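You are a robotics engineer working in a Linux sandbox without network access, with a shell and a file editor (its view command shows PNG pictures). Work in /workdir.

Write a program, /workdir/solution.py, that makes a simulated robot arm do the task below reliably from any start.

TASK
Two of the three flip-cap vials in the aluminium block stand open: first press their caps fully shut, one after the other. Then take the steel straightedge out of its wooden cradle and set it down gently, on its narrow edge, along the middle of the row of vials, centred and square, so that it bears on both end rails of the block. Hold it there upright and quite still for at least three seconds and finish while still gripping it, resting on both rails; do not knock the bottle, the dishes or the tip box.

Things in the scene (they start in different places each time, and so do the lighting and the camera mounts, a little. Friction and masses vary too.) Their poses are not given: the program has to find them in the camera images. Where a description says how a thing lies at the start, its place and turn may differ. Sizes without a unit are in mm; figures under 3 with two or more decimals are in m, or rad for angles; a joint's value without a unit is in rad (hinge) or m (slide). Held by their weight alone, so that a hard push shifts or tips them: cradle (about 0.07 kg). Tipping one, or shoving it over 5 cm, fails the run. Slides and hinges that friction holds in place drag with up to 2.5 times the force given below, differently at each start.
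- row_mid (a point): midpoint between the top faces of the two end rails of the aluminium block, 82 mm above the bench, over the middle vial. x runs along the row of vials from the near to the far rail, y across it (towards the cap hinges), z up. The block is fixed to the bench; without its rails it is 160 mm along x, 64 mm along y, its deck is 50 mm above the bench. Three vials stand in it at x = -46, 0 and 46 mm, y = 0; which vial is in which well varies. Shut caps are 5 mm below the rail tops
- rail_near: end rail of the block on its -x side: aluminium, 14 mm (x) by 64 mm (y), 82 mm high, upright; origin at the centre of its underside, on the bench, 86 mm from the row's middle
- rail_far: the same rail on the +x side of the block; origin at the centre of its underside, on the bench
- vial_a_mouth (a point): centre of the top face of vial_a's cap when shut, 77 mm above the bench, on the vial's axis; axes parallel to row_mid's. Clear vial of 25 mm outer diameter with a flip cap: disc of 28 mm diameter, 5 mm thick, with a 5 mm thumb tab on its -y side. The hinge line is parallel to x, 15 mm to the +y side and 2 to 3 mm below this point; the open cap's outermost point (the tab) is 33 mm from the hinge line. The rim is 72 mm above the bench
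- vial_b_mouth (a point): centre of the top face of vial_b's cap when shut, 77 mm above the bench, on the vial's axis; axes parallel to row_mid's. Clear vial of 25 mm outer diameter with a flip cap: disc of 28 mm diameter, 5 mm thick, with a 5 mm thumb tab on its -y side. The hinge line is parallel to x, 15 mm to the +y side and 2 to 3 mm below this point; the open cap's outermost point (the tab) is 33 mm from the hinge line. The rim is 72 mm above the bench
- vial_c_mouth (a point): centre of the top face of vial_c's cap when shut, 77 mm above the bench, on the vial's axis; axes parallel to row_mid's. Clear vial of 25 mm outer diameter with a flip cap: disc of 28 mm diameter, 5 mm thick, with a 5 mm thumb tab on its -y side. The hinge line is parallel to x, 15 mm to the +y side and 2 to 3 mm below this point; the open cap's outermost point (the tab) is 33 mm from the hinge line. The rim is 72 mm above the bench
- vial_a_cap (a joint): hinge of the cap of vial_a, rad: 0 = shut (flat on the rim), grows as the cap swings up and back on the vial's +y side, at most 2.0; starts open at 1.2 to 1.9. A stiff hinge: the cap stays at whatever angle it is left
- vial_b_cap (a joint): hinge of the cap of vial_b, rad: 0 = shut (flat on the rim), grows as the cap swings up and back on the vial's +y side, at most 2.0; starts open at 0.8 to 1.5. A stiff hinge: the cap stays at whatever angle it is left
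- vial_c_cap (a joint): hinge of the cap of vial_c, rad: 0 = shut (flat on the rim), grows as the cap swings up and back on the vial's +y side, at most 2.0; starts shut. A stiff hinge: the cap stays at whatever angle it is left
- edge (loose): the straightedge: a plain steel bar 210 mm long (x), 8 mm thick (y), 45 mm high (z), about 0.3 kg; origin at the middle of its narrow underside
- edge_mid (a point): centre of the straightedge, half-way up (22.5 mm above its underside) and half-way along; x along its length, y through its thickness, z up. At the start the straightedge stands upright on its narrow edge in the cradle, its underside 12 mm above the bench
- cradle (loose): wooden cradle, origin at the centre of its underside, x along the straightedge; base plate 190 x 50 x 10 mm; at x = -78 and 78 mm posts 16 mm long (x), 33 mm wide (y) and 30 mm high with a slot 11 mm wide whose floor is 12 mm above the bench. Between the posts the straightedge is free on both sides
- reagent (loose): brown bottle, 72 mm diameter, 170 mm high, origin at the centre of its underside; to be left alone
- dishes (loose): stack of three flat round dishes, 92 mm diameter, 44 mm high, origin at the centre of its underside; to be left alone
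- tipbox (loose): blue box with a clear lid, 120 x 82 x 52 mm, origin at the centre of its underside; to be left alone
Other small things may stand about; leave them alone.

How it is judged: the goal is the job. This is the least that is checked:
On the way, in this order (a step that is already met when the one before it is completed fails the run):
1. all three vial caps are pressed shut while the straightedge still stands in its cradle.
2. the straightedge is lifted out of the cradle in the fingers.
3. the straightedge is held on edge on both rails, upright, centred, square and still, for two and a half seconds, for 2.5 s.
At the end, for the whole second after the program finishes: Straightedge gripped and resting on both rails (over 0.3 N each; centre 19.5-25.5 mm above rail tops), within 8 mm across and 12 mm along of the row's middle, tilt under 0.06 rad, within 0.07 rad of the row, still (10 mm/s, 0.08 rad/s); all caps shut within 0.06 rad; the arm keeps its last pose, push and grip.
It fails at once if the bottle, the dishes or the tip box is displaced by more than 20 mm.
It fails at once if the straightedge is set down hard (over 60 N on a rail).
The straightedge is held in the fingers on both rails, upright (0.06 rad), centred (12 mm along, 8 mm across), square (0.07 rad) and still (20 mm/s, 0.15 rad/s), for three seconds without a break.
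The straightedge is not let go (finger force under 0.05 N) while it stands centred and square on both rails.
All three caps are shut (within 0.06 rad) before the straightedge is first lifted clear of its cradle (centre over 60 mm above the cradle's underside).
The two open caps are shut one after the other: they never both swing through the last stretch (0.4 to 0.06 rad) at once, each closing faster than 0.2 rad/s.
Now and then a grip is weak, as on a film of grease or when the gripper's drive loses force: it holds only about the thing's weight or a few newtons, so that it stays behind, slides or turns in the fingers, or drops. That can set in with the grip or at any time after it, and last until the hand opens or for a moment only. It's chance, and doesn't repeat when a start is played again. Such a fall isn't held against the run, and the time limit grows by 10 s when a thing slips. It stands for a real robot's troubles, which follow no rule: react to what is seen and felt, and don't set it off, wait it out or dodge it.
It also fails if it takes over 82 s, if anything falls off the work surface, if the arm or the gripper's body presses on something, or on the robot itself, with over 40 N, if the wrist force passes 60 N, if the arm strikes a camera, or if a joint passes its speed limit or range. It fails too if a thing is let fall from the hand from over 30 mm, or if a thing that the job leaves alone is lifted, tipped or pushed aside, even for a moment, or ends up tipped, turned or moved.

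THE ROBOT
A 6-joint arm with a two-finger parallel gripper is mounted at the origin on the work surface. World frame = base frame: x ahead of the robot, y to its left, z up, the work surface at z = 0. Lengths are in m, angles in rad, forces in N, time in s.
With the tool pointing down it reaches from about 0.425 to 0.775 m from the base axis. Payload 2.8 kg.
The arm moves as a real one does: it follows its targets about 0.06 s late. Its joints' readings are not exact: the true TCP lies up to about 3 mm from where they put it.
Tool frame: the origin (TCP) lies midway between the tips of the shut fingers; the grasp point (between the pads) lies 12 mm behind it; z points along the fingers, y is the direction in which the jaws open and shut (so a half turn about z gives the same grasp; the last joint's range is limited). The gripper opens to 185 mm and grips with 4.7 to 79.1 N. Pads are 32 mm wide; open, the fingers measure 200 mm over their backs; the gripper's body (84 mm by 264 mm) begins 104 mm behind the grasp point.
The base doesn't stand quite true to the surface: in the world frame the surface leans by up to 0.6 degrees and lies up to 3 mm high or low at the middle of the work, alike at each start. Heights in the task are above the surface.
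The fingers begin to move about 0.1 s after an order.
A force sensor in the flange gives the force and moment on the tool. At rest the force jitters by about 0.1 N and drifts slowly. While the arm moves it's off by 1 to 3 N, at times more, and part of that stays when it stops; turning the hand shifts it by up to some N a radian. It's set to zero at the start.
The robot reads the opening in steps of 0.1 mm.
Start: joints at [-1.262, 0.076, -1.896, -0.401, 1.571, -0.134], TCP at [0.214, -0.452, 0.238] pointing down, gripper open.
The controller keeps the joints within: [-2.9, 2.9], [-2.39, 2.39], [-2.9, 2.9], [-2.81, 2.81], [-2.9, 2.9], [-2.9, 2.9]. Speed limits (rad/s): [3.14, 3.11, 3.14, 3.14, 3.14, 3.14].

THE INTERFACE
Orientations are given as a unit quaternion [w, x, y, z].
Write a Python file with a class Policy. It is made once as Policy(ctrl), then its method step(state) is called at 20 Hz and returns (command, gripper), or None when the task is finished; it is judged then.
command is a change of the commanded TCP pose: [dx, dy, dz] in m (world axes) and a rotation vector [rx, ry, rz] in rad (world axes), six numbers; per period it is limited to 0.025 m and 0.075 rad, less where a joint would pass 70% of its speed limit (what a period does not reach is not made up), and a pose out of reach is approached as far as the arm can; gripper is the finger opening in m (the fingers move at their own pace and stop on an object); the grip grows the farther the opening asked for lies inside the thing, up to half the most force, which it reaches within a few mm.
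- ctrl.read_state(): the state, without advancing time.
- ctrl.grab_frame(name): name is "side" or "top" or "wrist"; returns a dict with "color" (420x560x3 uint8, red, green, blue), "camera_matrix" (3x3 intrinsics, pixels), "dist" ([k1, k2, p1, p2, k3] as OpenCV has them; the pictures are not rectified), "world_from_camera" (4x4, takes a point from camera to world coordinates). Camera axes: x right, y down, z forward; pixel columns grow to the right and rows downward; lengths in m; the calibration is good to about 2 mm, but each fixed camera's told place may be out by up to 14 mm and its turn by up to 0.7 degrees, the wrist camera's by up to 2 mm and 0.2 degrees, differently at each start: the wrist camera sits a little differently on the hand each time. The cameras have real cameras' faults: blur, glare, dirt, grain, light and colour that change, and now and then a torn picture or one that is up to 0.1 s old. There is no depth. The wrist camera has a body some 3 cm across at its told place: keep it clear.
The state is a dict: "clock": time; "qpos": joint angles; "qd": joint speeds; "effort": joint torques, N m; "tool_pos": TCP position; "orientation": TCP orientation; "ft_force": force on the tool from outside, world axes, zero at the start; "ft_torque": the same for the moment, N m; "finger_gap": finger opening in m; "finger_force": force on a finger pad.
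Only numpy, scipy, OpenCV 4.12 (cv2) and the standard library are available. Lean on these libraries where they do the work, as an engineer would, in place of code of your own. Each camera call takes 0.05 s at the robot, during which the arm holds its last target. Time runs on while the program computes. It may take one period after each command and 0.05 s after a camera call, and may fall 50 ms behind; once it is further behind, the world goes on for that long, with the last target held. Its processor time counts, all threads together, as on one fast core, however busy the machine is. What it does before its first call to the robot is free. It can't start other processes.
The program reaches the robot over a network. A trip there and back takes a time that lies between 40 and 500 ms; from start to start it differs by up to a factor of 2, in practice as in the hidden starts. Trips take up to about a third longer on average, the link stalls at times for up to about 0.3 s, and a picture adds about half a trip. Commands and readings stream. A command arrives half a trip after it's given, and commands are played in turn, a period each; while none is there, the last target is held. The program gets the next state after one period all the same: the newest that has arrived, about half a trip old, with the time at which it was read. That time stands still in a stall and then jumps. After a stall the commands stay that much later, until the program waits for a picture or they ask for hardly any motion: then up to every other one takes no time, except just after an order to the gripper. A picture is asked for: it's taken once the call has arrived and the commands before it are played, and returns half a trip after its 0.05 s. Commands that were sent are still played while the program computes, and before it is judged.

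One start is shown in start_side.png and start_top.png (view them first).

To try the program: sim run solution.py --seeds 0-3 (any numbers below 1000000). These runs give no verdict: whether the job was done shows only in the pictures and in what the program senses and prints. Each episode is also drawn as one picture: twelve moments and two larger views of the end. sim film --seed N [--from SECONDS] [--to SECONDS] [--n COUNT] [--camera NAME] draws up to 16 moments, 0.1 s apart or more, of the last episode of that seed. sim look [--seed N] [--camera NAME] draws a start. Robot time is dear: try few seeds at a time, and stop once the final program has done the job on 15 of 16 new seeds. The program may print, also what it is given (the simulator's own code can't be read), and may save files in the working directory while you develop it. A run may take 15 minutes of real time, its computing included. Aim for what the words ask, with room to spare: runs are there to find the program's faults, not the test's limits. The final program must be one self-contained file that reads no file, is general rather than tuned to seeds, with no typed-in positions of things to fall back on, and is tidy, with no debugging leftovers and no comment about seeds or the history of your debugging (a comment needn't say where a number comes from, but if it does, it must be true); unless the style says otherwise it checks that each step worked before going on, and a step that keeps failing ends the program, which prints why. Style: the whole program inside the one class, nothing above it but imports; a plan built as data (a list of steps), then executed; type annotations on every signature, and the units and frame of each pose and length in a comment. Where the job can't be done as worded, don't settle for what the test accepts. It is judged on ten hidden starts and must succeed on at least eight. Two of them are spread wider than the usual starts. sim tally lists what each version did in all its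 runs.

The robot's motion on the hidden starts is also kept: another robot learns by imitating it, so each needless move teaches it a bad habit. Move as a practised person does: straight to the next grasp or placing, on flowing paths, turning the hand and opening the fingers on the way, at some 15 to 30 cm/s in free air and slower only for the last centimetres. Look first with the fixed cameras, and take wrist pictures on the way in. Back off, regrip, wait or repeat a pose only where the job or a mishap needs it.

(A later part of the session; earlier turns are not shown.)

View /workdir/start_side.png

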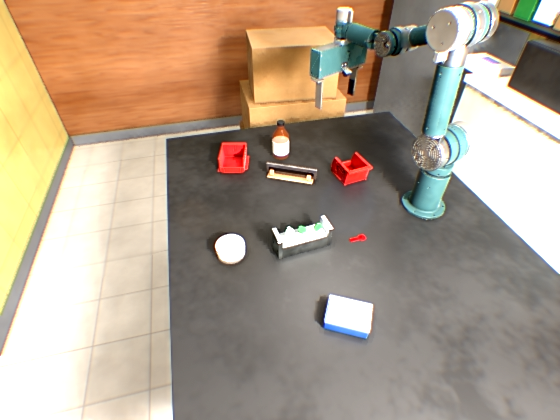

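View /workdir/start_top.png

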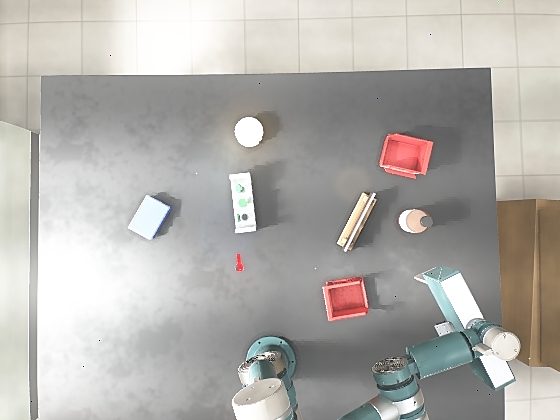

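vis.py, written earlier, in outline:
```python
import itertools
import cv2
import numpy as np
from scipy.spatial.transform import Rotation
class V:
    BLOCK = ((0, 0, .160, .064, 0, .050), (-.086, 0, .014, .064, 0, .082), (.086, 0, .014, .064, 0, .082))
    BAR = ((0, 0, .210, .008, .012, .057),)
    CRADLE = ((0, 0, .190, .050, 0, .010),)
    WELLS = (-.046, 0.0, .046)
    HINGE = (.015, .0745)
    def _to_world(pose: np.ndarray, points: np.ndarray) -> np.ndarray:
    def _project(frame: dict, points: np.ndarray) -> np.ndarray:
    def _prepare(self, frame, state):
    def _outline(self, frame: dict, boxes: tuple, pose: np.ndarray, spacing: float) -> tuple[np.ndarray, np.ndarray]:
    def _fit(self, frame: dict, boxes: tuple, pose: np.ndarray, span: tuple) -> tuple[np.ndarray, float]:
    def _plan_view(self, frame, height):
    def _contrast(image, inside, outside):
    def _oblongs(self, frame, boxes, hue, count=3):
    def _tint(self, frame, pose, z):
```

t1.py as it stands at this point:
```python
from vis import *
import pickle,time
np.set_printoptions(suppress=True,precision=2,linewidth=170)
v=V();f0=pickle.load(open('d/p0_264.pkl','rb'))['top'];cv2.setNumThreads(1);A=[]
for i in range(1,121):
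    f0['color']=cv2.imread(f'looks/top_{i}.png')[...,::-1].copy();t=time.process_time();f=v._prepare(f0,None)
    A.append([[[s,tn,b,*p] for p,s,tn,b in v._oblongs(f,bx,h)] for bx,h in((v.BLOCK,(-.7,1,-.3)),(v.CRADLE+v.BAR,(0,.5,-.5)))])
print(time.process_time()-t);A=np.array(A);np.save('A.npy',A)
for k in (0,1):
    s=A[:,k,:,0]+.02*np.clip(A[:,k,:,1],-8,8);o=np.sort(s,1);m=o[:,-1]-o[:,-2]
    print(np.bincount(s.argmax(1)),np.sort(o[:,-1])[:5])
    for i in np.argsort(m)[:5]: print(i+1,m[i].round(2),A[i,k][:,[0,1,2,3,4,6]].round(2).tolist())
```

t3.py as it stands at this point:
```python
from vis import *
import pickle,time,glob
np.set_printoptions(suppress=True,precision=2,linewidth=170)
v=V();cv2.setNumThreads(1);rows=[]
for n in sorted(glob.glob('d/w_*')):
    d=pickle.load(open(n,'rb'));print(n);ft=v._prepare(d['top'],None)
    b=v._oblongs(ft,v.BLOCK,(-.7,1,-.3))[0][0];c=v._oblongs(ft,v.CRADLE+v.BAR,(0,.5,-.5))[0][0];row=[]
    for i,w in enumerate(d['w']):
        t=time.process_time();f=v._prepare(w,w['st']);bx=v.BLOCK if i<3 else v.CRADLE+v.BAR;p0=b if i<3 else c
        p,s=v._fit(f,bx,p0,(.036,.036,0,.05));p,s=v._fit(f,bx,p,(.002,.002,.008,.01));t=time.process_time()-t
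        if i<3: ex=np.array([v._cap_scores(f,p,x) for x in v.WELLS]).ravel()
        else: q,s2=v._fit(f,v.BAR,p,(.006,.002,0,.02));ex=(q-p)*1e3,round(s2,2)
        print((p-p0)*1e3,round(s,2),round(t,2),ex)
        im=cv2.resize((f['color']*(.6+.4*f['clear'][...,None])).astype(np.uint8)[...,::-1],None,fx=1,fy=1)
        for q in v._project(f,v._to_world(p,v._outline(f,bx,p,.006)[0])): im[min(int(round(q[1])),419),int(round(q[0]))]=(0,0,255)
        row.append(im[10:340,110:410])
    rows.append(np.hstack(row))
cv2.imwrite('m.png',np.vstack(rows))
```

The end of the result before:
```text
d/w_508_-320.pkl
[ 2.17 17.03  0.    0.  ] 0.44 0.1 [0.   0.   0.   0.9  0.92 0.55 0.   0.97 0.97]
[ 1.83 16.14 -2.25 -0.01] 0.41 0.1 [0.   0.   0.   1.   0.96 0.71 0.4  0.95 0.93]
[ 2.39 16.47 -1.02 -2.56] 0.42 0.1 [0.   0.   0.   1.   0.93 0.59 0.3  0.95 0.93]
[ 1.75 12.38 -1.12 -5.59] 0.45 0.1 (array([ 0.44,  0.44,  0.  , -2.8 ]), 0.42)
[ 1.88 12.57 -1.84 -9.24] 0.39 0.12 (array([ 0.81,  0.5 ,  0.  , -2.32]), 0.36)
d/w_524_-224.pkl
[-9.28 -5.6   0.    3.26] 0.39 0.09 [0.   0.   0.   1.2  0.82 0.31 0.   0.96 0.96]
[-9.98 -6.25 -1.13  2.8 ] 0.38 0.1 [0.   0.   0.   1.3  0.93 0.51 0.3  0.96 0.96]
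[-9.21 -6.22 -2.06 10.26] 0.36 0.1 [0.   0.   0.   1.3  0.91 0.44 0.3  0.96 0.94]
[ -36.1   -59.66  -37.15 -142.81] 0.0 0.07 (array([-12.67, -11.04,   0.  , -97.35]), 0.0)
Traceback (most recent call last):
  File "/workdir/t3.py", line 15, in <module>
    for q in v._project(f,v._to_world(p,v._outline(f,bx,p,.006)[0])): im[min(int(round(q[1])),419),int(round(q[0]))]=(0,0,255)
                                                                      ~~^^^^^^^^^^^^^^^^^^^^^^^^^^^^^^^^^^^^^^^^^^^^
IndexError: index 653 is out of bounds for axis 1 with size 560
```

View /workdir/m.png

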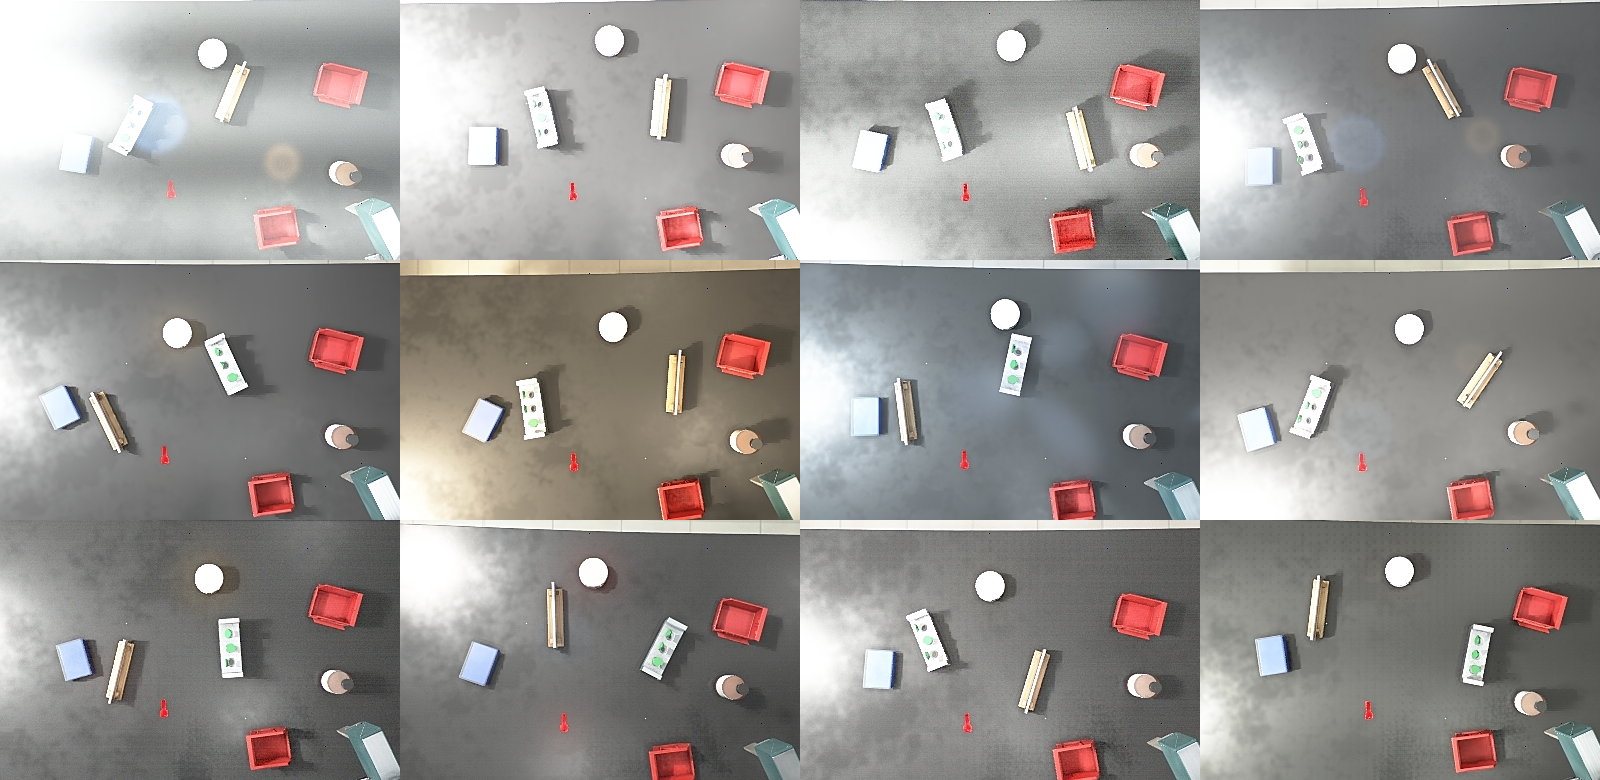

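```bash
cd /workdir; sed -i 's/b=v._oblongs(ft,v.BLOCK,(-.7,1,-.3))\[0\]\[0\];c=v._oblongs(ft,v.CRADLE+v.BAR,(0,.5,-.5))\[0\]\[0\]/b=max(v._oblongs(ft,v.BLOCK,(-.7,1,-.3)),key=lambda o:o[1])[0];c=max(v._oblongs(ft,v.CRADLE+v.BAR,(0,.5,-.5)),key=lambda o:o[1])[0]/' t3.py; python3 t3.py
for i in 11 56 45 105 95 53 1 2 3 4 5 6; do p=$(sim look --seed $i --camera side | awk '{print $2}'); mv $p looks/side_$i.png; done
cat > t4.py <<'E'
from vis import *
import pickle
v=V();f0=pickle.load(open('d/p0_264.pkl','rb'))['side'];A=np.load('A.npy')
for i in (11,56,45,105,95,53,1,2,3,4,5,6):
    f0['color']=cv2.imread(f'looks/side_{i}.png')[...,::-1].copy();f=v._prepare(f0,None)
    for k,(bx,h) in enumerate(((v.BLOCK,(-.7,1,-.3)),(v.CRADLE+v.BAR,(0,.5,-.5)))):
        a=A[i-1,k];print(i,k,a[a[:,0].argmax()][[3,4,6]].round(2),[np.round([s,tn,*p[[0,1,3]]],2).tolist() for p,s,tn,b in v._oblongs(f,bx,h)])
E
python3 t4.py
```

View /workdir/m.png

```text
d/w_508_-320.pkl
[ 2.17 17.03  0.    0.  ] 0.44 0.11 [0.   0.   0.   0.9  0.92 0.55 0.   0.97 0.97]
[ 1.83 16.14 -2.25 -0.01] 0.41 0.1 [0.   0.   0.   1.   0.96 0.71 0.4  0.95 0.93]
[ 2.39 16.47 -1.02 -2.56] 0.42 0.12 [0.   0.   0.   1.   0.93 0.59 0.3  0.95 0.93]
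[ 1.75 12.38 -1.12 -5.59] 0.45 0.08 (array([ 0.44,  0.44,  0.  , -2.8 ]), 0.42)
[ 1.88 12.57 -1.84 -9.24] 0.39 0.12 (array([ 0.81,  0.5 ,  0.  , -2.32]), 0.36)
d/w_524_-224.pkl
[-9.28 -5.6   0.    3.26] 0.39 0.11 [0.   0.   0.   1.2  0.82 0.31 0.   0.96 0.96]
[-9.98 -6.25 -1.13  2.8 ] 0.38 0.11 [0.   0.   0.   1.3  0.93 0.51 0.3  0.96 0.96]
[-9.21 -6.22 -2.06 10.26] 0.36 0.11 [0.   0.   0.   1.3  0.91 0.44 0.3  0.96 0.94]
[-14.07  -3.51  -9.01 -13.97] 0.38 0.11 (array([ 4.17,  2.98,  0.  , -2.88]), 0.36)
[-14.27  -3.52  -3.74 -13.92] 0.3 0.13 (array([ 3.46,  2.47,  0.  , -2.36]), 0.28)
d/w_544_-96.pkl
[  8.56 -14.04  -2.59   3.26] 0.43 0.1 [0.   0.   0.   0.8  0.87 0.71 0.1  0.87 0.87]
[  8.77 -14.91  -3.41   0.  ] 0.38 0.1 [0.   0.   0.   0.9  0.85 0.79 0.4  0.9  0.88]
[  8.64 -14.36  -3.08  -2.57] 0.41 0.11 [0.   0.   0.   0.8  0.82 0.72 0.3  0.87 0.86]
[  8.57 -12.79  -6.71   2.79] 0.46 0.1 (array([ 0.33, -0.23,  0.  ,  5.68]), 0.4)
[  8.41 -12.94  -6.46   4.63] 0.42 0.13 (array([ 0.5 , -0.16,  0.  ,  2.35]), 0.37)
d/w_544_260.pkl
[-9.03  0.44  2.61 13.03] 0.3 0.1 [0.   0.   0.   1.9  0.85 0.03 1.   0.8  0.5 ]
[-8.76  2.21  4.54 19.78] 0.3 0.11 [0.   0.   0.   1.9  0.9  0.07 1.1  0.9  0.7 ]
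[-9.41  1.01  1.03 15.44] 0.31 0.12 [0.   0.   0.   1.8  0.76 0.01 1.   0.91 0.61]
[-1.65  2.07  6.72  8.4 ] 0.23 0.1 (array([ 1.36,  1.09,  0.  , -5.51]), 0.14)
[-2.09  1.68  3.7   6.94] 0.22 0.13 (array([2.09, 0.29, 0.  , 6.87]), 0.14)
d/w_604_132.pkl
[-10.74  -1.77  -1.31  -3.26] 0.3 0.09 [0.   0.   0.   1.8  0.93 0.04 0.   0.96 0.96]
[-11.41  -2.15  -4.55   0.  ] 0.32 0.11 [0.   0.   0.   1.9  0.84 0.11 0.4  0.97 0.94]
[-11.89  -1.57  -2.07   0.  ] 0.34 0.12 [0.   0.   0.   1.8  0.92 0.07 0.2  0.96 0.96]
[-7.   -0.38 -2.24 -0.01] 0.41 0.1 (array([ 1.63, -2.64,  0.  ,  0.  ]), 0.41)
[-6.94 -0.21 -1.86 -0.01] 0.32 0.14 (array([ 1.72, -2.78,  0.  ,  0.  ]), 0.32)
11 0 [ 0.64 -0.12 -0.36] [[0.66, 8.15, 0.52, 0.25, -0.42], [0.36, 4.78, 0.39, -0.4, 1.06], [0.26, 4.86, 0.76, 0.08, -1.51]]
11 1 [ 0.66 -0.12 -0.37] [[0.51, 1.79, 0.5, 0.23, -0.43], [0.38, 3.01, 0.37, -0.49, 1.31], [0.6, 0.79, 0.63, -0.06, -0.45]]
56 0 [0.57 0.17 0.25] [[0.62, 16.9, 0.58, 0.21, 0.25], [0.42, 2.58, 0.46, -0.38, 1.23], [0.51, 5.53, 0.63, -0.11, -0.04]]
56 1 [ 0.61 -0.21 -0.1 ] [[0.72, 10.0, 0.62, -0.16, -0.1], [0.46, 6.69, 0.56, 0.18, 0.18], [0.37, 1.92, 0.45, -0.47, 1.34]]
45 0 [0.53 0.16 0.31] [[0.38, 5.42, 0.43, -0.44, 1.24], [0.49, 6.69, 0.49, -0.22, 0.02], [0.42, 1.9, 0.5, 0.15, 0.31]]
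45 1 [ 0.51 -0.28  0.24] [[0.58, 2.07, 0.47, -0.27, 0.27], [0.37, 0.65, 0.48, 0.11, 0.23], [0.42, -0.28, 0.42, -0.56, 1.16]]
105 0 [0.57 0.18 0.01] [[0.55, 4.94, 0.56, 0.2, 0.08], [0.43, 3.12, 0.45, -0.35, 1.23], [0.25, 5.61, 0.77, 0.05, -1.73]]
105 1 [ 0.53 -0.27 -0.28] [[0.64, 2.03, 0.53, -0.23, -0.26], [0.42, -0.9, 0.54, 0.17, 0.07], [0.37, -0.36, 0.44, -0.47, 1.12]]
95 0 [ 0.51 -0.11 -0.12] [[0.66, 6.21, 0.54, -0.12, -0.04], [0.5, 1.52, 0.48, -0.38, -1.75], [0.31, 5.09, 0.81, 0.02, -1.49]]
95 1 [0.47 0.23 0.74] [[0.65, 4.49, 0.48, 0.22, 0.81], [0.4, 2.36, 0.44, -0.48, 1.49], [0.25, 6.25, 0.39, 0.41, 0.09]]
53 0 [ 0.61 -0.1   0.43] [[0.63, 13.5, 0.63, -0.09, 0.47], [0.49, 5.26, 0.41, -0.42, -1.76], [0.33, 5.56, 0.47, 0.44, 0.51]]
53 1 [0.43 0.28 0.47] [[0.71, 13.96, 0.44, 0.28, 0.49], [0.57, 8.14, 0.6, -0.14, 0.48], [0.38, 0.67, 0.39, -0.53, 1.31]]
1 0 [ 0.55 -0.1   0.44] [[0.66, 12.29, 0.58, -0.1, 0.52], [0.49, 6.84, 0.51, -0.37, 1.23], [0.28, 3.04, 0.5, 0.45, -0.04]]
1 1 [0.64 0.26 0.15] [[0.43, 4.58, 0.46, -0.48, 1.55], [0.73, 12.54, 0.64, 0.26, 0.21], [0.55, 2.47, 0.54, -0.15, 0.52]]
2 0 [ 0.61  0.1  -0.41] [[0.64, 12.66, 0.6, 0.14, -0.42], [0.52, 7.84, 0.53, -0.15, -1.13], [0.27, 4.36, 0.78, 0.09, -1.69]]
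2 1 [ 0.51 -0.29 -1.02] [[0.72, 14.85, 0.52, -0.23, -1.04], [0.57, 4.2, 0.61, 0.11, -0.45], [0.38, 3.64, 0.43, -0.46, 1.32]]
3 0 [ 0.54 -0.11  0.08] [[0.61, 5.91, 0.45, -0.45, 1.31], [0.66, 9.41, 0.53, -0.15, 0.11], [0.35, 5.4, 0.77, -0.03, -1.48]]
3 1 [ 0.47  0.24 -0.22] [[0.58, 7.92, 0.52, -0.18, 0.15], [0.43, 2.36, 0.44, -0.58, 1.16], [0.68, 0.24, 0.45, 0.23, -0.17]]
4 0 [ 0.62  0.08 -0.39] [[0.71, 10.63, 0.63, 0.06, -0.42], [0.46, 4.82, 0.4, -0.4, -1.76], [0.34, 7.96, 0.79, 0.05, -1.64]]
4 1 [ 0.52 -0.25 -0.67] [[0.69, 25.8, 0.52, -0.25, -0.72], [0.58, 7.8, 0.63, 0.03, -0.45], [0.43, 3.12, 0.38, -0.51, 1.1]]
5 0 [ 0.62 -0.17 -0.21] [[0.49, 4.72, 0.49, -0.37, 1.35], [0.3, 5.71, 0.79, -0.04, -1.76], [0.65, 4.63, 0.64, -0.16, -0.16]]
5 1 [ 0.52  0.08 -0.27] [[0.69, -0.44, 0.53, 0.09, -0.21], [0.21, 9.25, 0.41, 0.41, -0.14], [0.38, 0.16, 0.48, -0.49, 1.16]]
6 0 [ 0.49  0.25 -0.14] [[0.61, 9.79, 0.49, 0.21, -0.11], [0.46, 6.47, 0.35, -0.41, 1.21], [0.49, 9.43, 0.76, 0.02, -1.75]]
6 1 [ 0.65 -0.07 -0.36] [[0.7, 3.68, 0.66, -0.09, -0.33], [0.45, 2.15, 0.34, -0.52, 1.02], [0.48, 1.55, 0.48, 0.19, -0.1]]
```

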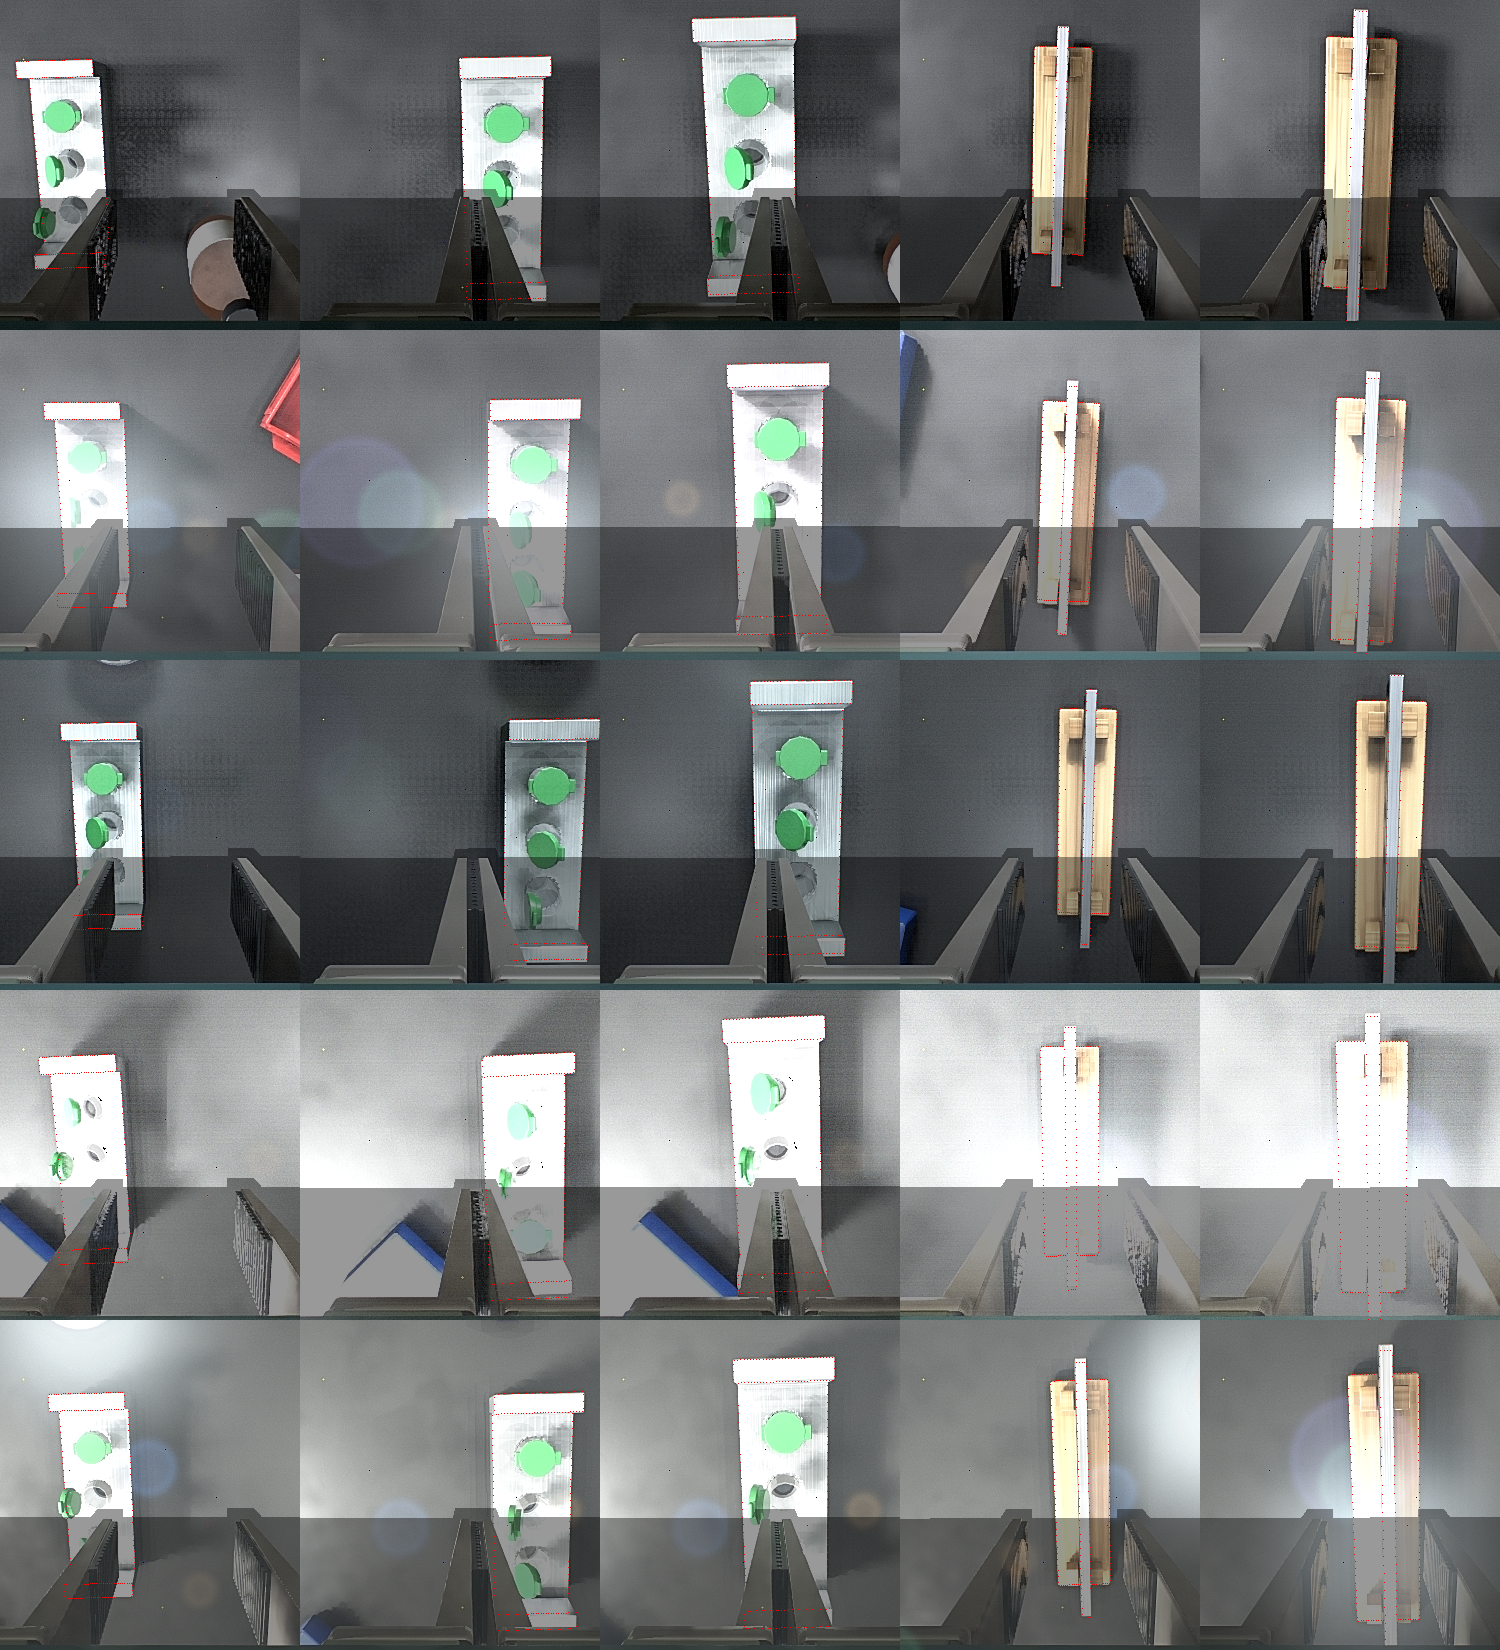

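```bash
cd /workdir; cat > solution.py <<'E'
import itertools
from collections import deque
from typing import Any, Callable, Generator, Optional, Sequence

import cv2
import numpy as np
from scipy.interpolate import BSpline
from scipy.spatial.transform import Rotation


class Policy:
    """Shuts the open vial caps, then holds the straightedge on the block's two rails.

    Units are m, rad, N and s throughout.
    A thing's pose is [x, y, z, yaw] of the centre of its footprint, in the world frame.
    A hand pose is [x, y, z, yaw, pitch] of the TCP, in the world frame; pitch turns about the jaw axis.
    """

    class Failure(Exception):
        """A step cannot be completed."""

    # Shapes as boxes (centre x, centre y, length, width, bottom z, top z): m, in the thing's own frame.
    BLOCK = ((0, 0, .160, .064, 0, .050), (-.086, 0, .014, .064, 0, .082), (.086, 0, .014, .064, 0, .082))
    BAR = ((0, 0, .210, .008, .012, .057),)  # the straightedge as it stands in the cradle
    CRADLE = ((0, 0, .190, .050, 0, .010), *BAR)
    WELLS = (-.046, 0.0, .046)  # m, x of the vials, block frame
    HINGE = (.015, .0745)  # m, y and z of the hinge line, block frame
    CAP_TOP = .077  # m, z of a shut cap, block frame
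    RAIL_TOP = .082  # m, z, block frame
    RAIL_X = .086  # m, |x| of the rails, block frame
    SLOT_FLOOR = .012  # m, z, cradle frame
    GREEN, YELLOW = (-.7, 1, -.3), (0, .5, -.5)  # weights on red, green, blue

    TIP_HALF = .007  # m, half the thickness of the shut fingertips, tool y
    PUSH_RADIUS = .021  # m, from the hinge line to where the fingertip bears on the cap
    TIP_RISE = .010  # m, fingertips above the underside of the gripped straightedge
    JAWS_READY = .040  # m, opening on the way to the straightedge
    PERIOD = .05  # s
    FAST, SLOW, CREEP = .28, .08, .012  # m/s
    ACCELERATION = .8  # m/s^2
    TRIES = 3

    def __init__(self, ctrl: Any) -> None:
        cv2.setNumThreads(1)
        self.ctrl = ctrl
        self.state = ctrl.read_state()
        self.wrenches = deque(maxlen=4)  # latest force (N) and moment (N m) readings, world axes
        self.turn = Rotation.from_quat(self.state["orientation"], scalar_first=True)  # commanded, world frame
        self.hand = np.array([*self.state["tool_pos"], *self.turn.as_euler("ZYX")[:2]])  # commanded hand pose
        self.jaws = self.state["finger_gap"]  # m, commanded opening
        self.plan = [
            ("find the block and the cradle", self._survey),
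            ("inspect the vials", self._inspect_vials),
            ("shut the caps", self._shut_caps),
            ("take the straightedge", self._take_bar),
            ("set it on the rails", self._set_down),
        ]
        self.commands = self._execute()

    def step(self, state: dict) -> Optional[tuple[np.ndarray, float]]:
        """The next change of the TCP pose (m, rad; world axes) and finger opening (m), or None at the end."""
        self.state = state
        self.wrenches.append(np.concatenate([state["ft_force"], state["ft_torque"]]))
        return next(self.commands, None)

    def _execute(self) -> Generator:
        for name, action in self.plan:
            try:
                yield from action()
            except self.Failure as reason:
                print(f"Stopped: could not {name}: {reason}.")
                return

    #STEPS
    def _survey(self) -> Generator:
        found = {}
        for camera in ("top", "side") * self.TRIES:
            frame = self._picture(camera)
            for boxes, hue, least in ((self.CRADLE, self.YELLOW, .56), (self.BLOCK, self.GREEN, .47)):
                if boxes not in found:
                    pose, score = self._search(frame, boxes, hue, list(found.values()))
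                    if score > least:
                        found[boxes] = pose
            if len(found) == 2:
                self.block, self.bar = found[self.BLOCK], found[self.CRADLE]
                return
            yield from self._wait(self.PERIOD)
        raise self.Failure("the fixed cameras do not show them")

    def _inspect_vials(self) -> Generator:
        self.jaws = 0.0
        yield from self._move([self._at(self.block, (-.01, -.08, .22), self.FAST)])
        yield from self._wait(.15)
        frame = self._picture("wrist")
        pose, score = self._fit(frame, self.BLOCK, self.block, (.04, .04, 0, .06))
        pose, score = self._fit(frame, self.BLOCK, pose, (.002, .002, .008, .01))
        self.bar[:3] += pose[:3] - self.block[:3]
        self.block = pose
        self.caps = [(well, *self._cap_angle(frame, well)) for well in self.WELLS]

    def _shut_caps(self) -> Generator:
        path = []
        zero = self._wrench()[2]
        for well, angle, _ in self.caps:
            if angle < .55: continue
            arc = [(well, self.HINGE[0] + self.TIP_HALF - self.PUSH_RADIUS * np.cos(a), self.HINGE[1] + self.PUSH_RADIUS * np.sin(a)) for a in np.linspace(angle + .6, .5, 5)]
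            behind = arc[0][1] + .004
            path += [self._at(self.block, (well, behind, .135), self.FAST), self._at(self.block, (well, behind, arc[0][2]), self.SLOW)]
            path += [self._at(self.block, p, self.SLOW) for p in arc[1:]]
            path += [self._at(self.block, (well, .001, self.CAP_TOP + dz), self.CREEP) for dz in (.005, .003, -.007)]
            hit = yield from self._move(path, lambda: self.state["ft_force"][2] - zero > 8)
            yield from self._wait(.4)
            self._cap_angle(self._picture("wrist"), well)
            print("press", hit, self.state["clock"], self.state["tool_pos"][2], self.hand[2], self._wrench()[2] - zero)
            self.top = self.state["tool_pos"][2]
            path = [self._at(self.block, (well, .001, .12), self.FAST)]
        self.block[2] = self.top - self.CAP_TOP

    def _take_bar(self) -> Generator:
        up = np.array([*self.hand, self.FAST]); up[2] = .16
        def opener():
            if self.hand[2] > .11: self.jaws = self.JAWS_READY
        yield from self._move([up, self._at(self.bar, (0, 0, .15), self.FAST)], opener)
        yield from self._wait(.15)
        frame = self._picture("wrist")
        pose, score = self._fit(frame, self.CRADLE, self.bar, (.025, .025, 0, .06))
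        pose, score = self._fit(frame, self.CRADLE, pose, (.002, .002, .008, .01))
        self.bar, score = self._fit(frame, self.BAR, pose, (.012, .003, 0, .02))
        z = self.SLOT_FLOOR + self.TIP_RISE
        yield from self._move([self._at(self.bar, (0, 0, .09), self.FAST), self._at(self.bar, (0, 0, z), self.SLOW)])
        for self.jaws in (.012, .008, .007, .006, .005, .003, 0):
            yield from self._wait(.5)
            print("grip", self.jaws, self.state["finger_gap"], self.state["finger_force"], self._wrench().round(2))

    def _set_down(self) -> Generator:
        z = self.RAIL_TOP + self.TIP_RISE
        yield from self._move([self._at(self.bar, (0, 0, .05), self.SLOW * 2), self._at(self.bar, (0, 0, .14), self.FAST),
            self._at(self.block, (0, 0, .14), self.FAST), self._at(self.block, (0, 0, z + .006), self.SLOW)])
        yield from self._wait(.5)
        zero = self._wrench()
        print("zero", zero.round(3))
        yield from self._move([self._at(self.block, (0, 0, z - .01), .006)], lambda: self.state["ft_force"][2] - zero[2] > 2.5)
        for dp in (0, .004, .004, -.004, -.004, -.004, -.004, -.004, .004, .004):
            yield self._command(self.hand + (0, 0, 0, 0, dp))
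            yield from self._wait(.5)
            w = Rotation.from_euler("z", -self.hand[3]).apply((self._wrench() - zero).reshape(2, 3)).ravel()
            print("pitch", self.hand[[2, 4]].round(4), self.state["tool_pos"][2].round(4), w.round(3))

    #MOTION
    def _wrench(self) -> np.ndarray:
        """Smoothed force (N) and moment (N m) on the tool, world axes."""
        return np.mean(self.wrenches, axis=0)

    def _at(self, pose: np.ndarray, point: Sequence[float], speed: float, pitch: float = 0.0) -> np.ndarray:
        """A waypoint (hand pose, speed in m/s) at `point` (m, frame of the thing at `pose`), jaws across the thing."""
        return np.array([*self._to_world(pose, point), pose[3], pitch, speed])

    def _command(self, hand: np.ndarray) -> tuple[np.ndarray, float]:
        """The command that takes the target to the hand pose `hand`."""
        turn = Rotation.from_euler("ZYX", [hand[3], hand[4], np.pi])
        change = np.concatenate([hand[:3] - self.hand[:3], (turn * self.turn.inv()).as_rotvec()])
        self.hand, self.turn = hand, turn
        return change, self.jaws

    def _wait(self, seconds: float) -> Generator:
        for _ in range(round(seconds / self.PERIOD)):
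            yield np.zeros(6), self.jaws

    def _move(self, waypoints: Sequence[np.ndarray], until: Optional[Callable[[], bool]] = None) -> Generator:
        """Follows a spline that rounds the waypoints and ends on the last; returns whether `until` cut it short."""
        control = np.array([[*self.hand, waypoints[0][5]], *waypoints])
        degree = min(2, len(waypoints))
        knots = np.pad(np.linspace(0, 1, len(control) - degree + 1), degree, mode="edge")
        path = BSpline(knots, control, degree)(np.linspace(0, 1, 60 * len(control)))
        strides = np.diff(path[:, :5], axis=0) * (1, 1, 1, .25, .25)  # m; a radian counts as 0.25 m
        lengths = np.linalg.norm(strides, axis=1) + 1e-9
        bends = np.linalg.norm(np.diff(strides / lengths[:, None], axis=0), axis=1) / lengths[1:] + 1e-9  # 1/m
        squares = np.pad(np.minimum(path[1:-1, 5] ** 2, self.ACCELERATION / bends), 1)  # (m/s)^2, speed limits
        gained = 2 * self.ACCELERATION * np.concatenate([[0], np.cumsum(lengths)])
        speeds = np.sqrt(np.minimum(np.minimum.accumulate(squares - gained) + gained,
                                    np.minimum.accumulate((squares + gained)[::-1])[::-1] - gained) + 1e-12)
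        times = np.concatenate([[0], np.cumsum(2 * lengths / (speeds[:-1] + speeds[1:]))])
        for time in np.arange(self.PERIOD, times[-1] + self.PERIOD, self.PERIOD):
            if until is not None and until():
                return True
            yield self._command(np.array([np.interp(time, times, column) for column in path.T[:5]]))
        return False

    #VISION
    @staticmethod
    def _to_world(pose: np.ndarray, points: Sequence) -> np.ndarray:
        """Takes points (m) from the frame of the thing at `pose` to the world frame."""
        return Rotation.from_euler("z", pose[3]).apply(points) + pose[:3]

    @staticmethod
    def _project(frame: dict, points: np.ndarray) -> np.ndarray:
        """Pixels of points (m, world frame) in a rectified picture."""
        matrix = frame["camera_matrix"] @ np.linalg.inv(frame["world_from_camera"])[:3]
        rays = cv2.transform(np.float32(points).reshape(1, -1, 3), matrix).reshape(points.shape)
        return rays[..., :2] / rays[..., 2:]

    def _picture(self, camera: str) -> dict:
        """A rectified frame, with a mask "clear" that is 0 where the hand hides the scene."""
        frame = dict(self.ctrl.grab_frame(camera))
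        frame["color"] = np.float32(cv2.undistort(frame["color"], frame["camera_matrix"], np.float64(frame["dist"])))
        frame["clear"] = np.ones(frame["color"].shape[:2], np.float32)
        if camera == "wrist":
            state = self.ctrl.read_state()
            half = state["finger_gap"] / 2
            parts = [list(itertools.product((-.05, .019), (-.14, .14), (-.116,)))]  # m, tool frame
            for side in (-1, 1):
                finger = ((-.002, .002), (.009, .002), (-.002, -.11), (.012, -.11))
                carriage = ((0, -.102), (.045, -.102), (0, -.12), (.045, -.12))
                parts += [[(x, side * (half + y), z) for x in (-.017, .017) for y, z in section]
                          for section in (finger, carriage)]
            turn = Rotation.from_quat(state["orientation"], scalar_first=True)
            for part in parts:
                pixels = self._project(frame, turn.apply(part) + state["tool_pos"])
                cv2.fillConvexPoly(frame["clear"], cv2.convexHull(np.int32(pixels)), 0)
        return frame

    def _plan_view(self, frame: dict, height: float) -> tuple[np.ndarray, np.ndarray]:
        """A 5 mm grid of points (m, world frame) over the workspace at `height` (m), and their colours."""
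        x, y = np.meshgrid(np.arange(.25, .9, .005), np.arange(-.6, .6, .005))
        points = np.dstack([x, y, np.full_like(x, height)])
        return points, cv2.remap(cv2.GaussianBlur(frame["color"], (0, 0), .8), self._project(frame, points), None,
                                 cv2.INTER_LINEAR, borderMode=cv2.BORDER_REPLICATE)

    @staticmethod
    def _contrast(image: np.ndarray, inside: np.ndarray, outside: np.ndarray) -> np.ndarray:
        """At each pixel, the mean under the stencil `inside` less that under `outside`."""
        return cv2.filter2D(image, -1, np.float32(inside / inside.sum() - outside / outside.sum()))

    def _search(self, frame: dict, boxes: tuple, hue: tuple, taken: list) -> tuple[np.ndarray, float]:
        """Pose and score of the bright, tinted oblong that best fits `boxes`, away from the poses `taken`."""
        points, view = self._plan_view(frame, boxes[0][5] + .012)
        light = -np.log(290 - view[..., :2].mean(axis=2))  # stretches the contrast that glare leaves
        tint = view @ np.float32(hue)
        u, v = np.meshgrid(*[np.arange(-24, 25) * .005] * 2)  # m, world axes
        half = boxes[0][3] / 2
        yaws, scores = np.radians(np.arange(-90, 90, 10)), []
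        for yaw in yaws:
            x, y = u * np.cos(yaw) + v * np.sin(yaw), v * np.cos(yaw) - u * np.sin(yaw)  # m, thing's frame
            inside, ends = (abs(x) < .093) & (abs(y) < half), (abs(abs(x) - .109) < .008) & (abs(y) < half)
            left, right = ((abs(x) < .093) & (abs(side * y - half - .012) < .008) for side in (1, -1))
            relief = np.array([self._contrast(light, inside, outside) for outside in (left, right, ends)])
            colour = np.clip(self._contrast(tint, inside, left | right) + 8, 0, 16)
            scores.append((relief.sum(axis=0) - relief.max(axis=0)) * colour)
        scores, reach = np.array(scores), np.linalg.norm(points[..., :2], axis=2)
        best = scores.max(axis=0) * ((reach > .38) & (reach < .82))
        for pose in taken:
            best[np.linalg.norm(points[..., :2] - pose[:2], axis=2) < .07] = 0
        fits = []
        for _ in range(3):
            row, column = np.unravel_index(best.argmax(), best.shape)
            guess = np.array([*points[row, column, :2], 0, yaws[scores[:, row, column].argmax()]])
            fits.append(self._fit(frame, boxes, guess, (.016, .016, 0, .12)))
            best[np.linalg.norm(points - points[row, column], axis=2) < .085] = 0
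        return max(fits, key=lambda fit: fit[1])

    def _outline(self, frame: dict, boxes: tuple, pose: np.ndarray, spacing: float) -> tuple[np.ndarray, np.ndarray]:
        """Visible points (m, thing's frame) on the boxes' top edges, and the edges' unit normals in the picture."""
        points, tangents = [], []
        for x, y, length, width, _, top in boxes:
            corners = np.array([(x + i * length / 2, y + j * width / 2, top)
                                for i, j in ((1, 1), (-1, 1), (-1, -1), (1, -1))])
            for start, side, gap in zip(corners, np.roll(corners, -1, axis=0) - corners, (spacing, spacing / 3) * 2):
                count = int(np.ceil(np.linalg.norm(side) / gap))
                points += [start + side * (k + .5) / count for k in range(count)]
                tangents += [side / np.linalg.norm(side)] * count
        points, tangents = np.array(points), np.array(tangents)
        rays = Rotation.from_euler("z", -pose[3]).apply(frame["world_from_camera"][:3, 3] - pose[:3]) - points
        visible = np.ones(len(points), bool)
        for x, y, length, width, bottom, top in boxes:
            faces = np.array([[(x - length / 2, y - width / 2, bottom)], [(x + length / 2, y + width / 2, top)]])
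            hits = (faces - points) / rays
            visible &= np.maximum(hits.min(axis=0).max(axis=1), 1e-3) > hits.max(axis=0).min(axis=1)
        points, tangents = points[visible], tangents[visible]
        along = (self._project(frame, self._to_world(pose, points + .005 * tangents))
                 - self._project(frame, self._to_world(pose, points)))
        return points, np.float32(along[:, ::-1] * (1, -1) / np.linalg.norm(along, axis=1, keepdims=True))

    def _fit(self, frame: dict, boxes: tuple, pose: np.ndarray, span: Sequence[float]) -> tuple[np.ndarray, float]:
        """The pose within `span` (m, m, m, rad; thing's axes) of `pose` whose edges match best, and its score (0-1)."""
        pixel = np.linalg.norm(frame["world_from_camera"][:3, 3] - pose[:3]) / frame["camera_matrix"][0, 0]  # m
        zoom = .5 if pixel > .002 else 1.0  # far things have their edges close together
        red_blue = np.ascontiguousarray(frame["color"][..., ::2])
        for blur, stride, spacing in ((1.8 * zoom, 2.4, .014), (.9, .9, .008), (.7, .3, .006)):  # px, px, m
            step = stride * zoom * pixel * np.array([1, 1, 3, 10])
            points, normals = self._outline(frame, boxes, pose, spacing)
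            smooth = cv2.GaussianBlur(red_blue, (0, 0), blur) * (blur / 8)
            slopes = np.dstack([cv2.Sobel(smooth, -1, 1, 0), cv2.Sobel(smooth, -1, 0, 1)]) * frame["clear"][..., None]
            grid = [np.arange(-n, n + 1) * size for n, size in zip(np.round(span / step), step)]
            places = np.float32(self._to_world(pose, list(itertools.product(*grid[:3]))))
            scores = []
            for yaw in pose[3] + grid[3]:
                pixels = self._project(frame, places[:, None] + np.float32(Rotation.from_euler("z", yaw).apply(points)))
                seen = cv2.remap(slopes, pixels, None, cv2.INTER_LINEAR)
                across = sum(abs(seen[..., c] * normals[:, 0] + seen[..., c + 2] * normals[:, 1]) for c in (0, 1))
                scores.append((across / (across + 20)).mean(axis=1))
            i, j = np.unravel_index(np.argmax(scores), np.shape(scores))
            pose, span = np.array([*places[j], pose[3] + grid[3][i]]), step * np.sign(span)
        return pose, float(scores[i][j])

    def _cap_angle(self, frame: dict, well: float) -> tuple[float, float]:
        """The hinge angle (rad) at which the cap at `well` (m, block x) best covers the green, and its score (0-1)."""
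        # m, from the middle of the hinge line, block axes, cap shut
        disc = [(.014 * np.cos(a), .014 * np.sin(a) - .015, z)
                for a in np.linspace(0, 2 * np.pi, 24) for z in (-.0025, .0025)]
        tab = list(itertools.product((-.005, .005), (-.033, -.028), (-.001, .0025)))
        room = np.array(list(itertools.product((-.02, .02), (-.038, .02), (-.003, .02))))
        hinge = np.array([well, *self.HINGE])
        window = cv2.convexHull(np.int32(self._project(frame, self._to_world(self.block, room + hinge))))
        left, top, width, height = cv2.boundingRect(window)
        color, clear = (cv2.warpAffine(frame[key], np.float32([[1, 0, -left], [0, 1, -top]]), (width, height))
                        for key in ("color", "clear"))
        used = cv2.fillConvexPoly(np.zeros_like(clear), window - np.int32((left, top)), 1) * clear > 0
        green = np.clip((color[..., 1] - color[..., 0])[used] - 6, 0, 25)
        angles, scores = np.linspace(0, 2, 21), []
        for angle in angles:
            shape = np.zeros_like(clear)
            for part in (disc, tab):
                corners = self._to_world(self.block, Rotation.from_euler("x", -angle).apply(part) + hinge)
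                pixels = self._project(frame, corners) - (left, top)
                cv2.fillConvexPoly(shape, cv2.convexHull(np.int32(16 * pixels)), 1, shift=4)
            scores.append(green @ shape[used] / (np.linalg.norm(green) * np.linalg.norm(shape[used]) + 1))
        return float(angles[np.argmax(scores)]), float(max(scores))
E
cat > wrap.py <<'E'

import pickle, os, time as _t
np.set_printoptions(suppress=True,precision=4,linewidth=170)
Base=Policy
class Policy(Base):
    def __init__(s,c):
        s.log=[];s.pics=[];super().__init__(c)
    def _picture(s,cam):
        f=super()._picture(cam);g=dict(f);g['color']=f['color'].astype(np.uint8);g['clear']=f['clear'].astype(np.uint8);g['cam']=cam;g['st']=s.ctrl.read_state();g['fits']=[];g['block']=np.copy(getattr(s,'block',None));s.pics.append(g);return f
    def _fit(s,f,b,p,sp,*a,**k):
        r=super()._fit(f,b,p,sp,*a,**k)
        if s.pics[-1]['cam']=='wrist': print('%.1f fit'%s.state['clock'],len(b),r[0],'d',((r[0]-p)*1e3).round(1),round(r[1],2));s.pics[-1]['fits'].append((b,r[0].copy()))
        return r
    def _search(s,*a):
        r=super()._search(*a);print('search',s.pics[-1]['cam'],r[0],round(r[1],2));return r
    def _cap_angle(s,f,w):
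        r=super()._cap_angle(f,w);print(' cap',w,np.round(r,2));return r
    def step(s,st):
        r=super().step(st)
        s.log.append([st['clock'],*st['tool_pos'],*Rotation.from_quat(st['orientation'],scalar_first=True).as_euler('ZYX'),*st['ft_force'],*st['ft_torque'],st['finger_gap'],st['finger_force'],*s.hand,s.jaws])
        if r is None:
            n='d/r_%d.pkl'%(_t.time()*1e3%1e9+os.getpid()%7);print(n);pickle.dump(dict(log=np.array(s.log),pics=s.pics,block=s.block,bar=s.bar),open(n,'wb'))
        return r
E
cat solution.py wrap.py > dev.py; sim run dev.py --seeds 0-1; python3 -c "import matplotlib"
```

```text
seed 0: ran (26.09 s, 0.73 s of it while the program computed)
  peaks (forces smoothed over 0.04 s; joint_speed as a share of its limit): {'wrist_N': 37.72, 'joint_speed': 0.28}
  printed:
    search top [ 0.6054 -0.2542  0.      0.3491] 0.73
    search top [ 0.5459  0.2584  0.     -0.4931] 0.69
    3.8 fit 3 [ 0.5374  0.2598  0.     -0.4868] d [-8.5  1.4  0.   6.2] 0.47
    3.8 fit 3 [ 0.5373  0.2602 -0.0009 -0.4868] d [-0.1  0.4 -0.9  0. ] 0.48
     cap -0.046 [0.   0.68]
     cap 0.0 [1.9  0.85]
     cap 0.046 [1.   0.76]
     cap 0.0 [0.   0.87]
    press True 6.8167 0.07463005577737465 0.07243467842684997 30.19892655393189
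     cap 0.046 [1.   0.77]
    press True 7.375 0.07462795819753582 0.07243467842684997 30.232629582445664
    10.1 fit 2 [ 0.6035 -0.2527 -0.0009  0.3568] d [ 6.7 -0.3  0.   7.7] 0.28
    10.1 fit 2 [ 0.6039 -0.2523  0.0029  0.3568] d [0.4 0.4 3.9 0. ] 0.31
    10.1 fit 1 [ 0.6058 -0.2515  0.0029  0.3568] d [1.9 0.7 0.  0. ] 0.17
    grip 0.012 0.012204 0.0 [-11.98  -7.56   0.13  -0.24   0.4    0.12]
    grip 0.008 0.007991999999999999 1.2369083426892757 [-11.82  -7.84  -1.24  -0.34   0.37   0.13]
    grip 0.007 0.007884 37.437230944633484 [-11.79  -7.62  -1.78  -0.28   0.33   0.13]
    grip 0.006 0.007884 39.550225138664246 [-11.69  -7.61  -2.07  -0.27   0.33   0.12]
    grip 0.005 0.007884 39.55020010471344 [-11.82  -7.53  -2.05  -0.27   0.33   0.12]
    grip 0.003 0.007884 39.54998731613159 [-11.78  -7.53  -1.98  -0.27   0.33   0.12]
    grip 0 0.007884 39.54998195171356 [-11.82  -7.68  -2.02  -0.28   0.33   0.12]
    zero [-7.498 -2.413 -3.17  -0.382  0.443 -0.039]
    pitch [0.0907 0.    ] 0.0927 [-1.392  0.908  8.361  0.189  0.175  0.076]
    pitch [0.0907 0.004 ] 0.0927 [-0.17   3.279  9.92   0.78  -0.176  0.133]
    pitch [0.0907 0.008 ] 0.0926 [-0.897  3.375 14.939  0.778 -0.409  0.217]
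    pitch [0.0907 0.004 ] 0.0926 [-0.984  3.459 14.76   0.78  -0.407  0.22 ]
    pitch [0.0907 0.    ] 0.0927 [-1.508  2.159  9.246  0.47   0.043  0.096]
    pitch [ 0.0907 -0.004 ] 0.0927 [-2.35   1.714 12.575  0.328  0.705  0.146]
    pitch [ 0.0907 -0.008 ] 0.0927 [-0.581  2.279 12.011  0.504  0.809  0.113]
    pitch [ 0.0907 -0.012 ] 0.0927 [-0.103  2.883 11.464  0.64   0.714  0.082]
    pitch [ 0.0907 -0.008 ] 0.0927 [-0.099  2.77  11.338  0.643  0.717  0.082]
    pitch [ 0.0907 -0.004 ] 0.0926 [ 2.399  3.155 16.117  0.705 -0.095  0.069]
    d/r_216892216.pkl
seed 1: ran (24.57 s, 0.73 s of it while the program computed)
  peaks (forces smoothed over 0.04 s; joint_speed as a share of its limit): {'wrist_N': 42.62, 'joint_speed': 0.32}
  printed:
    search top [0.6251 0.2575 0.     0.1595] 0.66
    search top [ 0.5407 -0.1002  0.      0.4498] 0.7
    3.3 fit 3 [ 0.5492 -0.1144  0.      0.4467] d [  8.6 -14.2   0.   -3.1] 0.77
    3.3 fit 3 [ 0.5492 -0.1144  0.      0.4467] d [0. 0. 0. 0.] 0.77
     cap -0.046 [1.5  0.66]
     cap 0.0 [0.8  0.85]
     cap 0.046 [0.2  0.88]
     cap -0.046 [1.8  0.58]
    press True 6.1583 0.07670208935658891 0.07334962719986547 36.65174235668305
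     cap 0.0 [0.9  0.82]
    press True 6.6917 0.07670285863509535 0.07334962719986547 36.74864527554473
    8.9 fit 2 [0.6331 0.2448 0.     0.1621] d [-0.5  1.5  0.   2.6] 0.63
    8.9 fit 2 [ 0.6329  0.2448 -0.0023  0.1647] d [-0.3 -0.  -2.3  2.6] 0.65
    8.9 fit 1 [ 0.6334  0.2446 -0.0023  0.1647] d [ 0.6 -0.2  0.   0. ] 0.58
    grip 0.012 0.012095999999999999 0.0 [ 2.68  8.37  0.23  0.06 -0.02  0.15]
    grip 0.008 0.007991999999999999 1.8766501173377037 [ 2.88  8.14 -0.47 -0.04  0.01  0.11]
    grip 0.007 0.007884 37.41982698440552 [ 2.95  8.37 -3.02  0.07 -0.04  0.15]
    grip 0.006 0.007884 39.539528489112854 [ 2.77  8.27 -3.12  0.06 -0.01  0.14]
    grip 0.005 0.007884 39.53967869281769 [ 2.76  8.21 -3.22  0.06 -0.01  0.14]
    grip 0.003 0.007884 39.539539217948914 [ 2.68  8.19 -3.19  0.06 -0.01  0.14]
    grip 0 0.007884 39.53945338726044 [ 2.77  8.29 -3.12  0.06 -0.02  0.14]
    zero [ 1.269 11.515 -0.79   0.461 -0.003  0.161]
    pitch [0.09 0.  ] 0.0917 [-2.123  1.153  8.778  0.23   1.048  0.   ]
    pitch [0.09  0.004] 0.0917 [-2.177  1.062  8.86   0.229  1.05   0.   ]
    pitch [0.09  0.008] 0.0917 [ 2.132 -0.376  9.846 -0.085 -0.262 -0.009]
    pitch [0.09  0.004] 0.0917 [ 2.157 -0.412  9.909 -0.083 -0.259 -0.011]
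    pitch [0.09 0.  ] 0.0917 [-0.19  -0.174  6.779 -0.058  0.512 -0.01 ]
    pitch [ 0.09  -0.004] 0.0917 [-1.723  0.117 10.618  0.107  1.277 -0.056]
    pitch [ 0.09  -0.008] 0.0917 [-0.629 -0.485 10.075 -0.062  1.058 -0.058]
    pitch [ 0.09  -0.012] 0.0917 [-0.391 -0.312 10.479 -0.063  1.007 -0.056]
    pitch [ 0.09  -0.008] 0.0917 [-0.344 -0.389 10.646 -0.067  1.009 -0.053]
    pitch [ 0.09  -0.004] 0.0917 [ 1.743 -0.589 14.012 -0.138  0.289  0.031]
    d/r_216891485.pkl
seed 0 drawn, picture: /workdir/pics/film_9_0.png
seed 1 drawn, picture: /workdir/pics/film_9_1.png
2 run
Traceback (most recent call last):
  File "<string>", line 1, in <module>
    import matplotlib
ModuleNotFoundError: No module named 'matplotlib'
```

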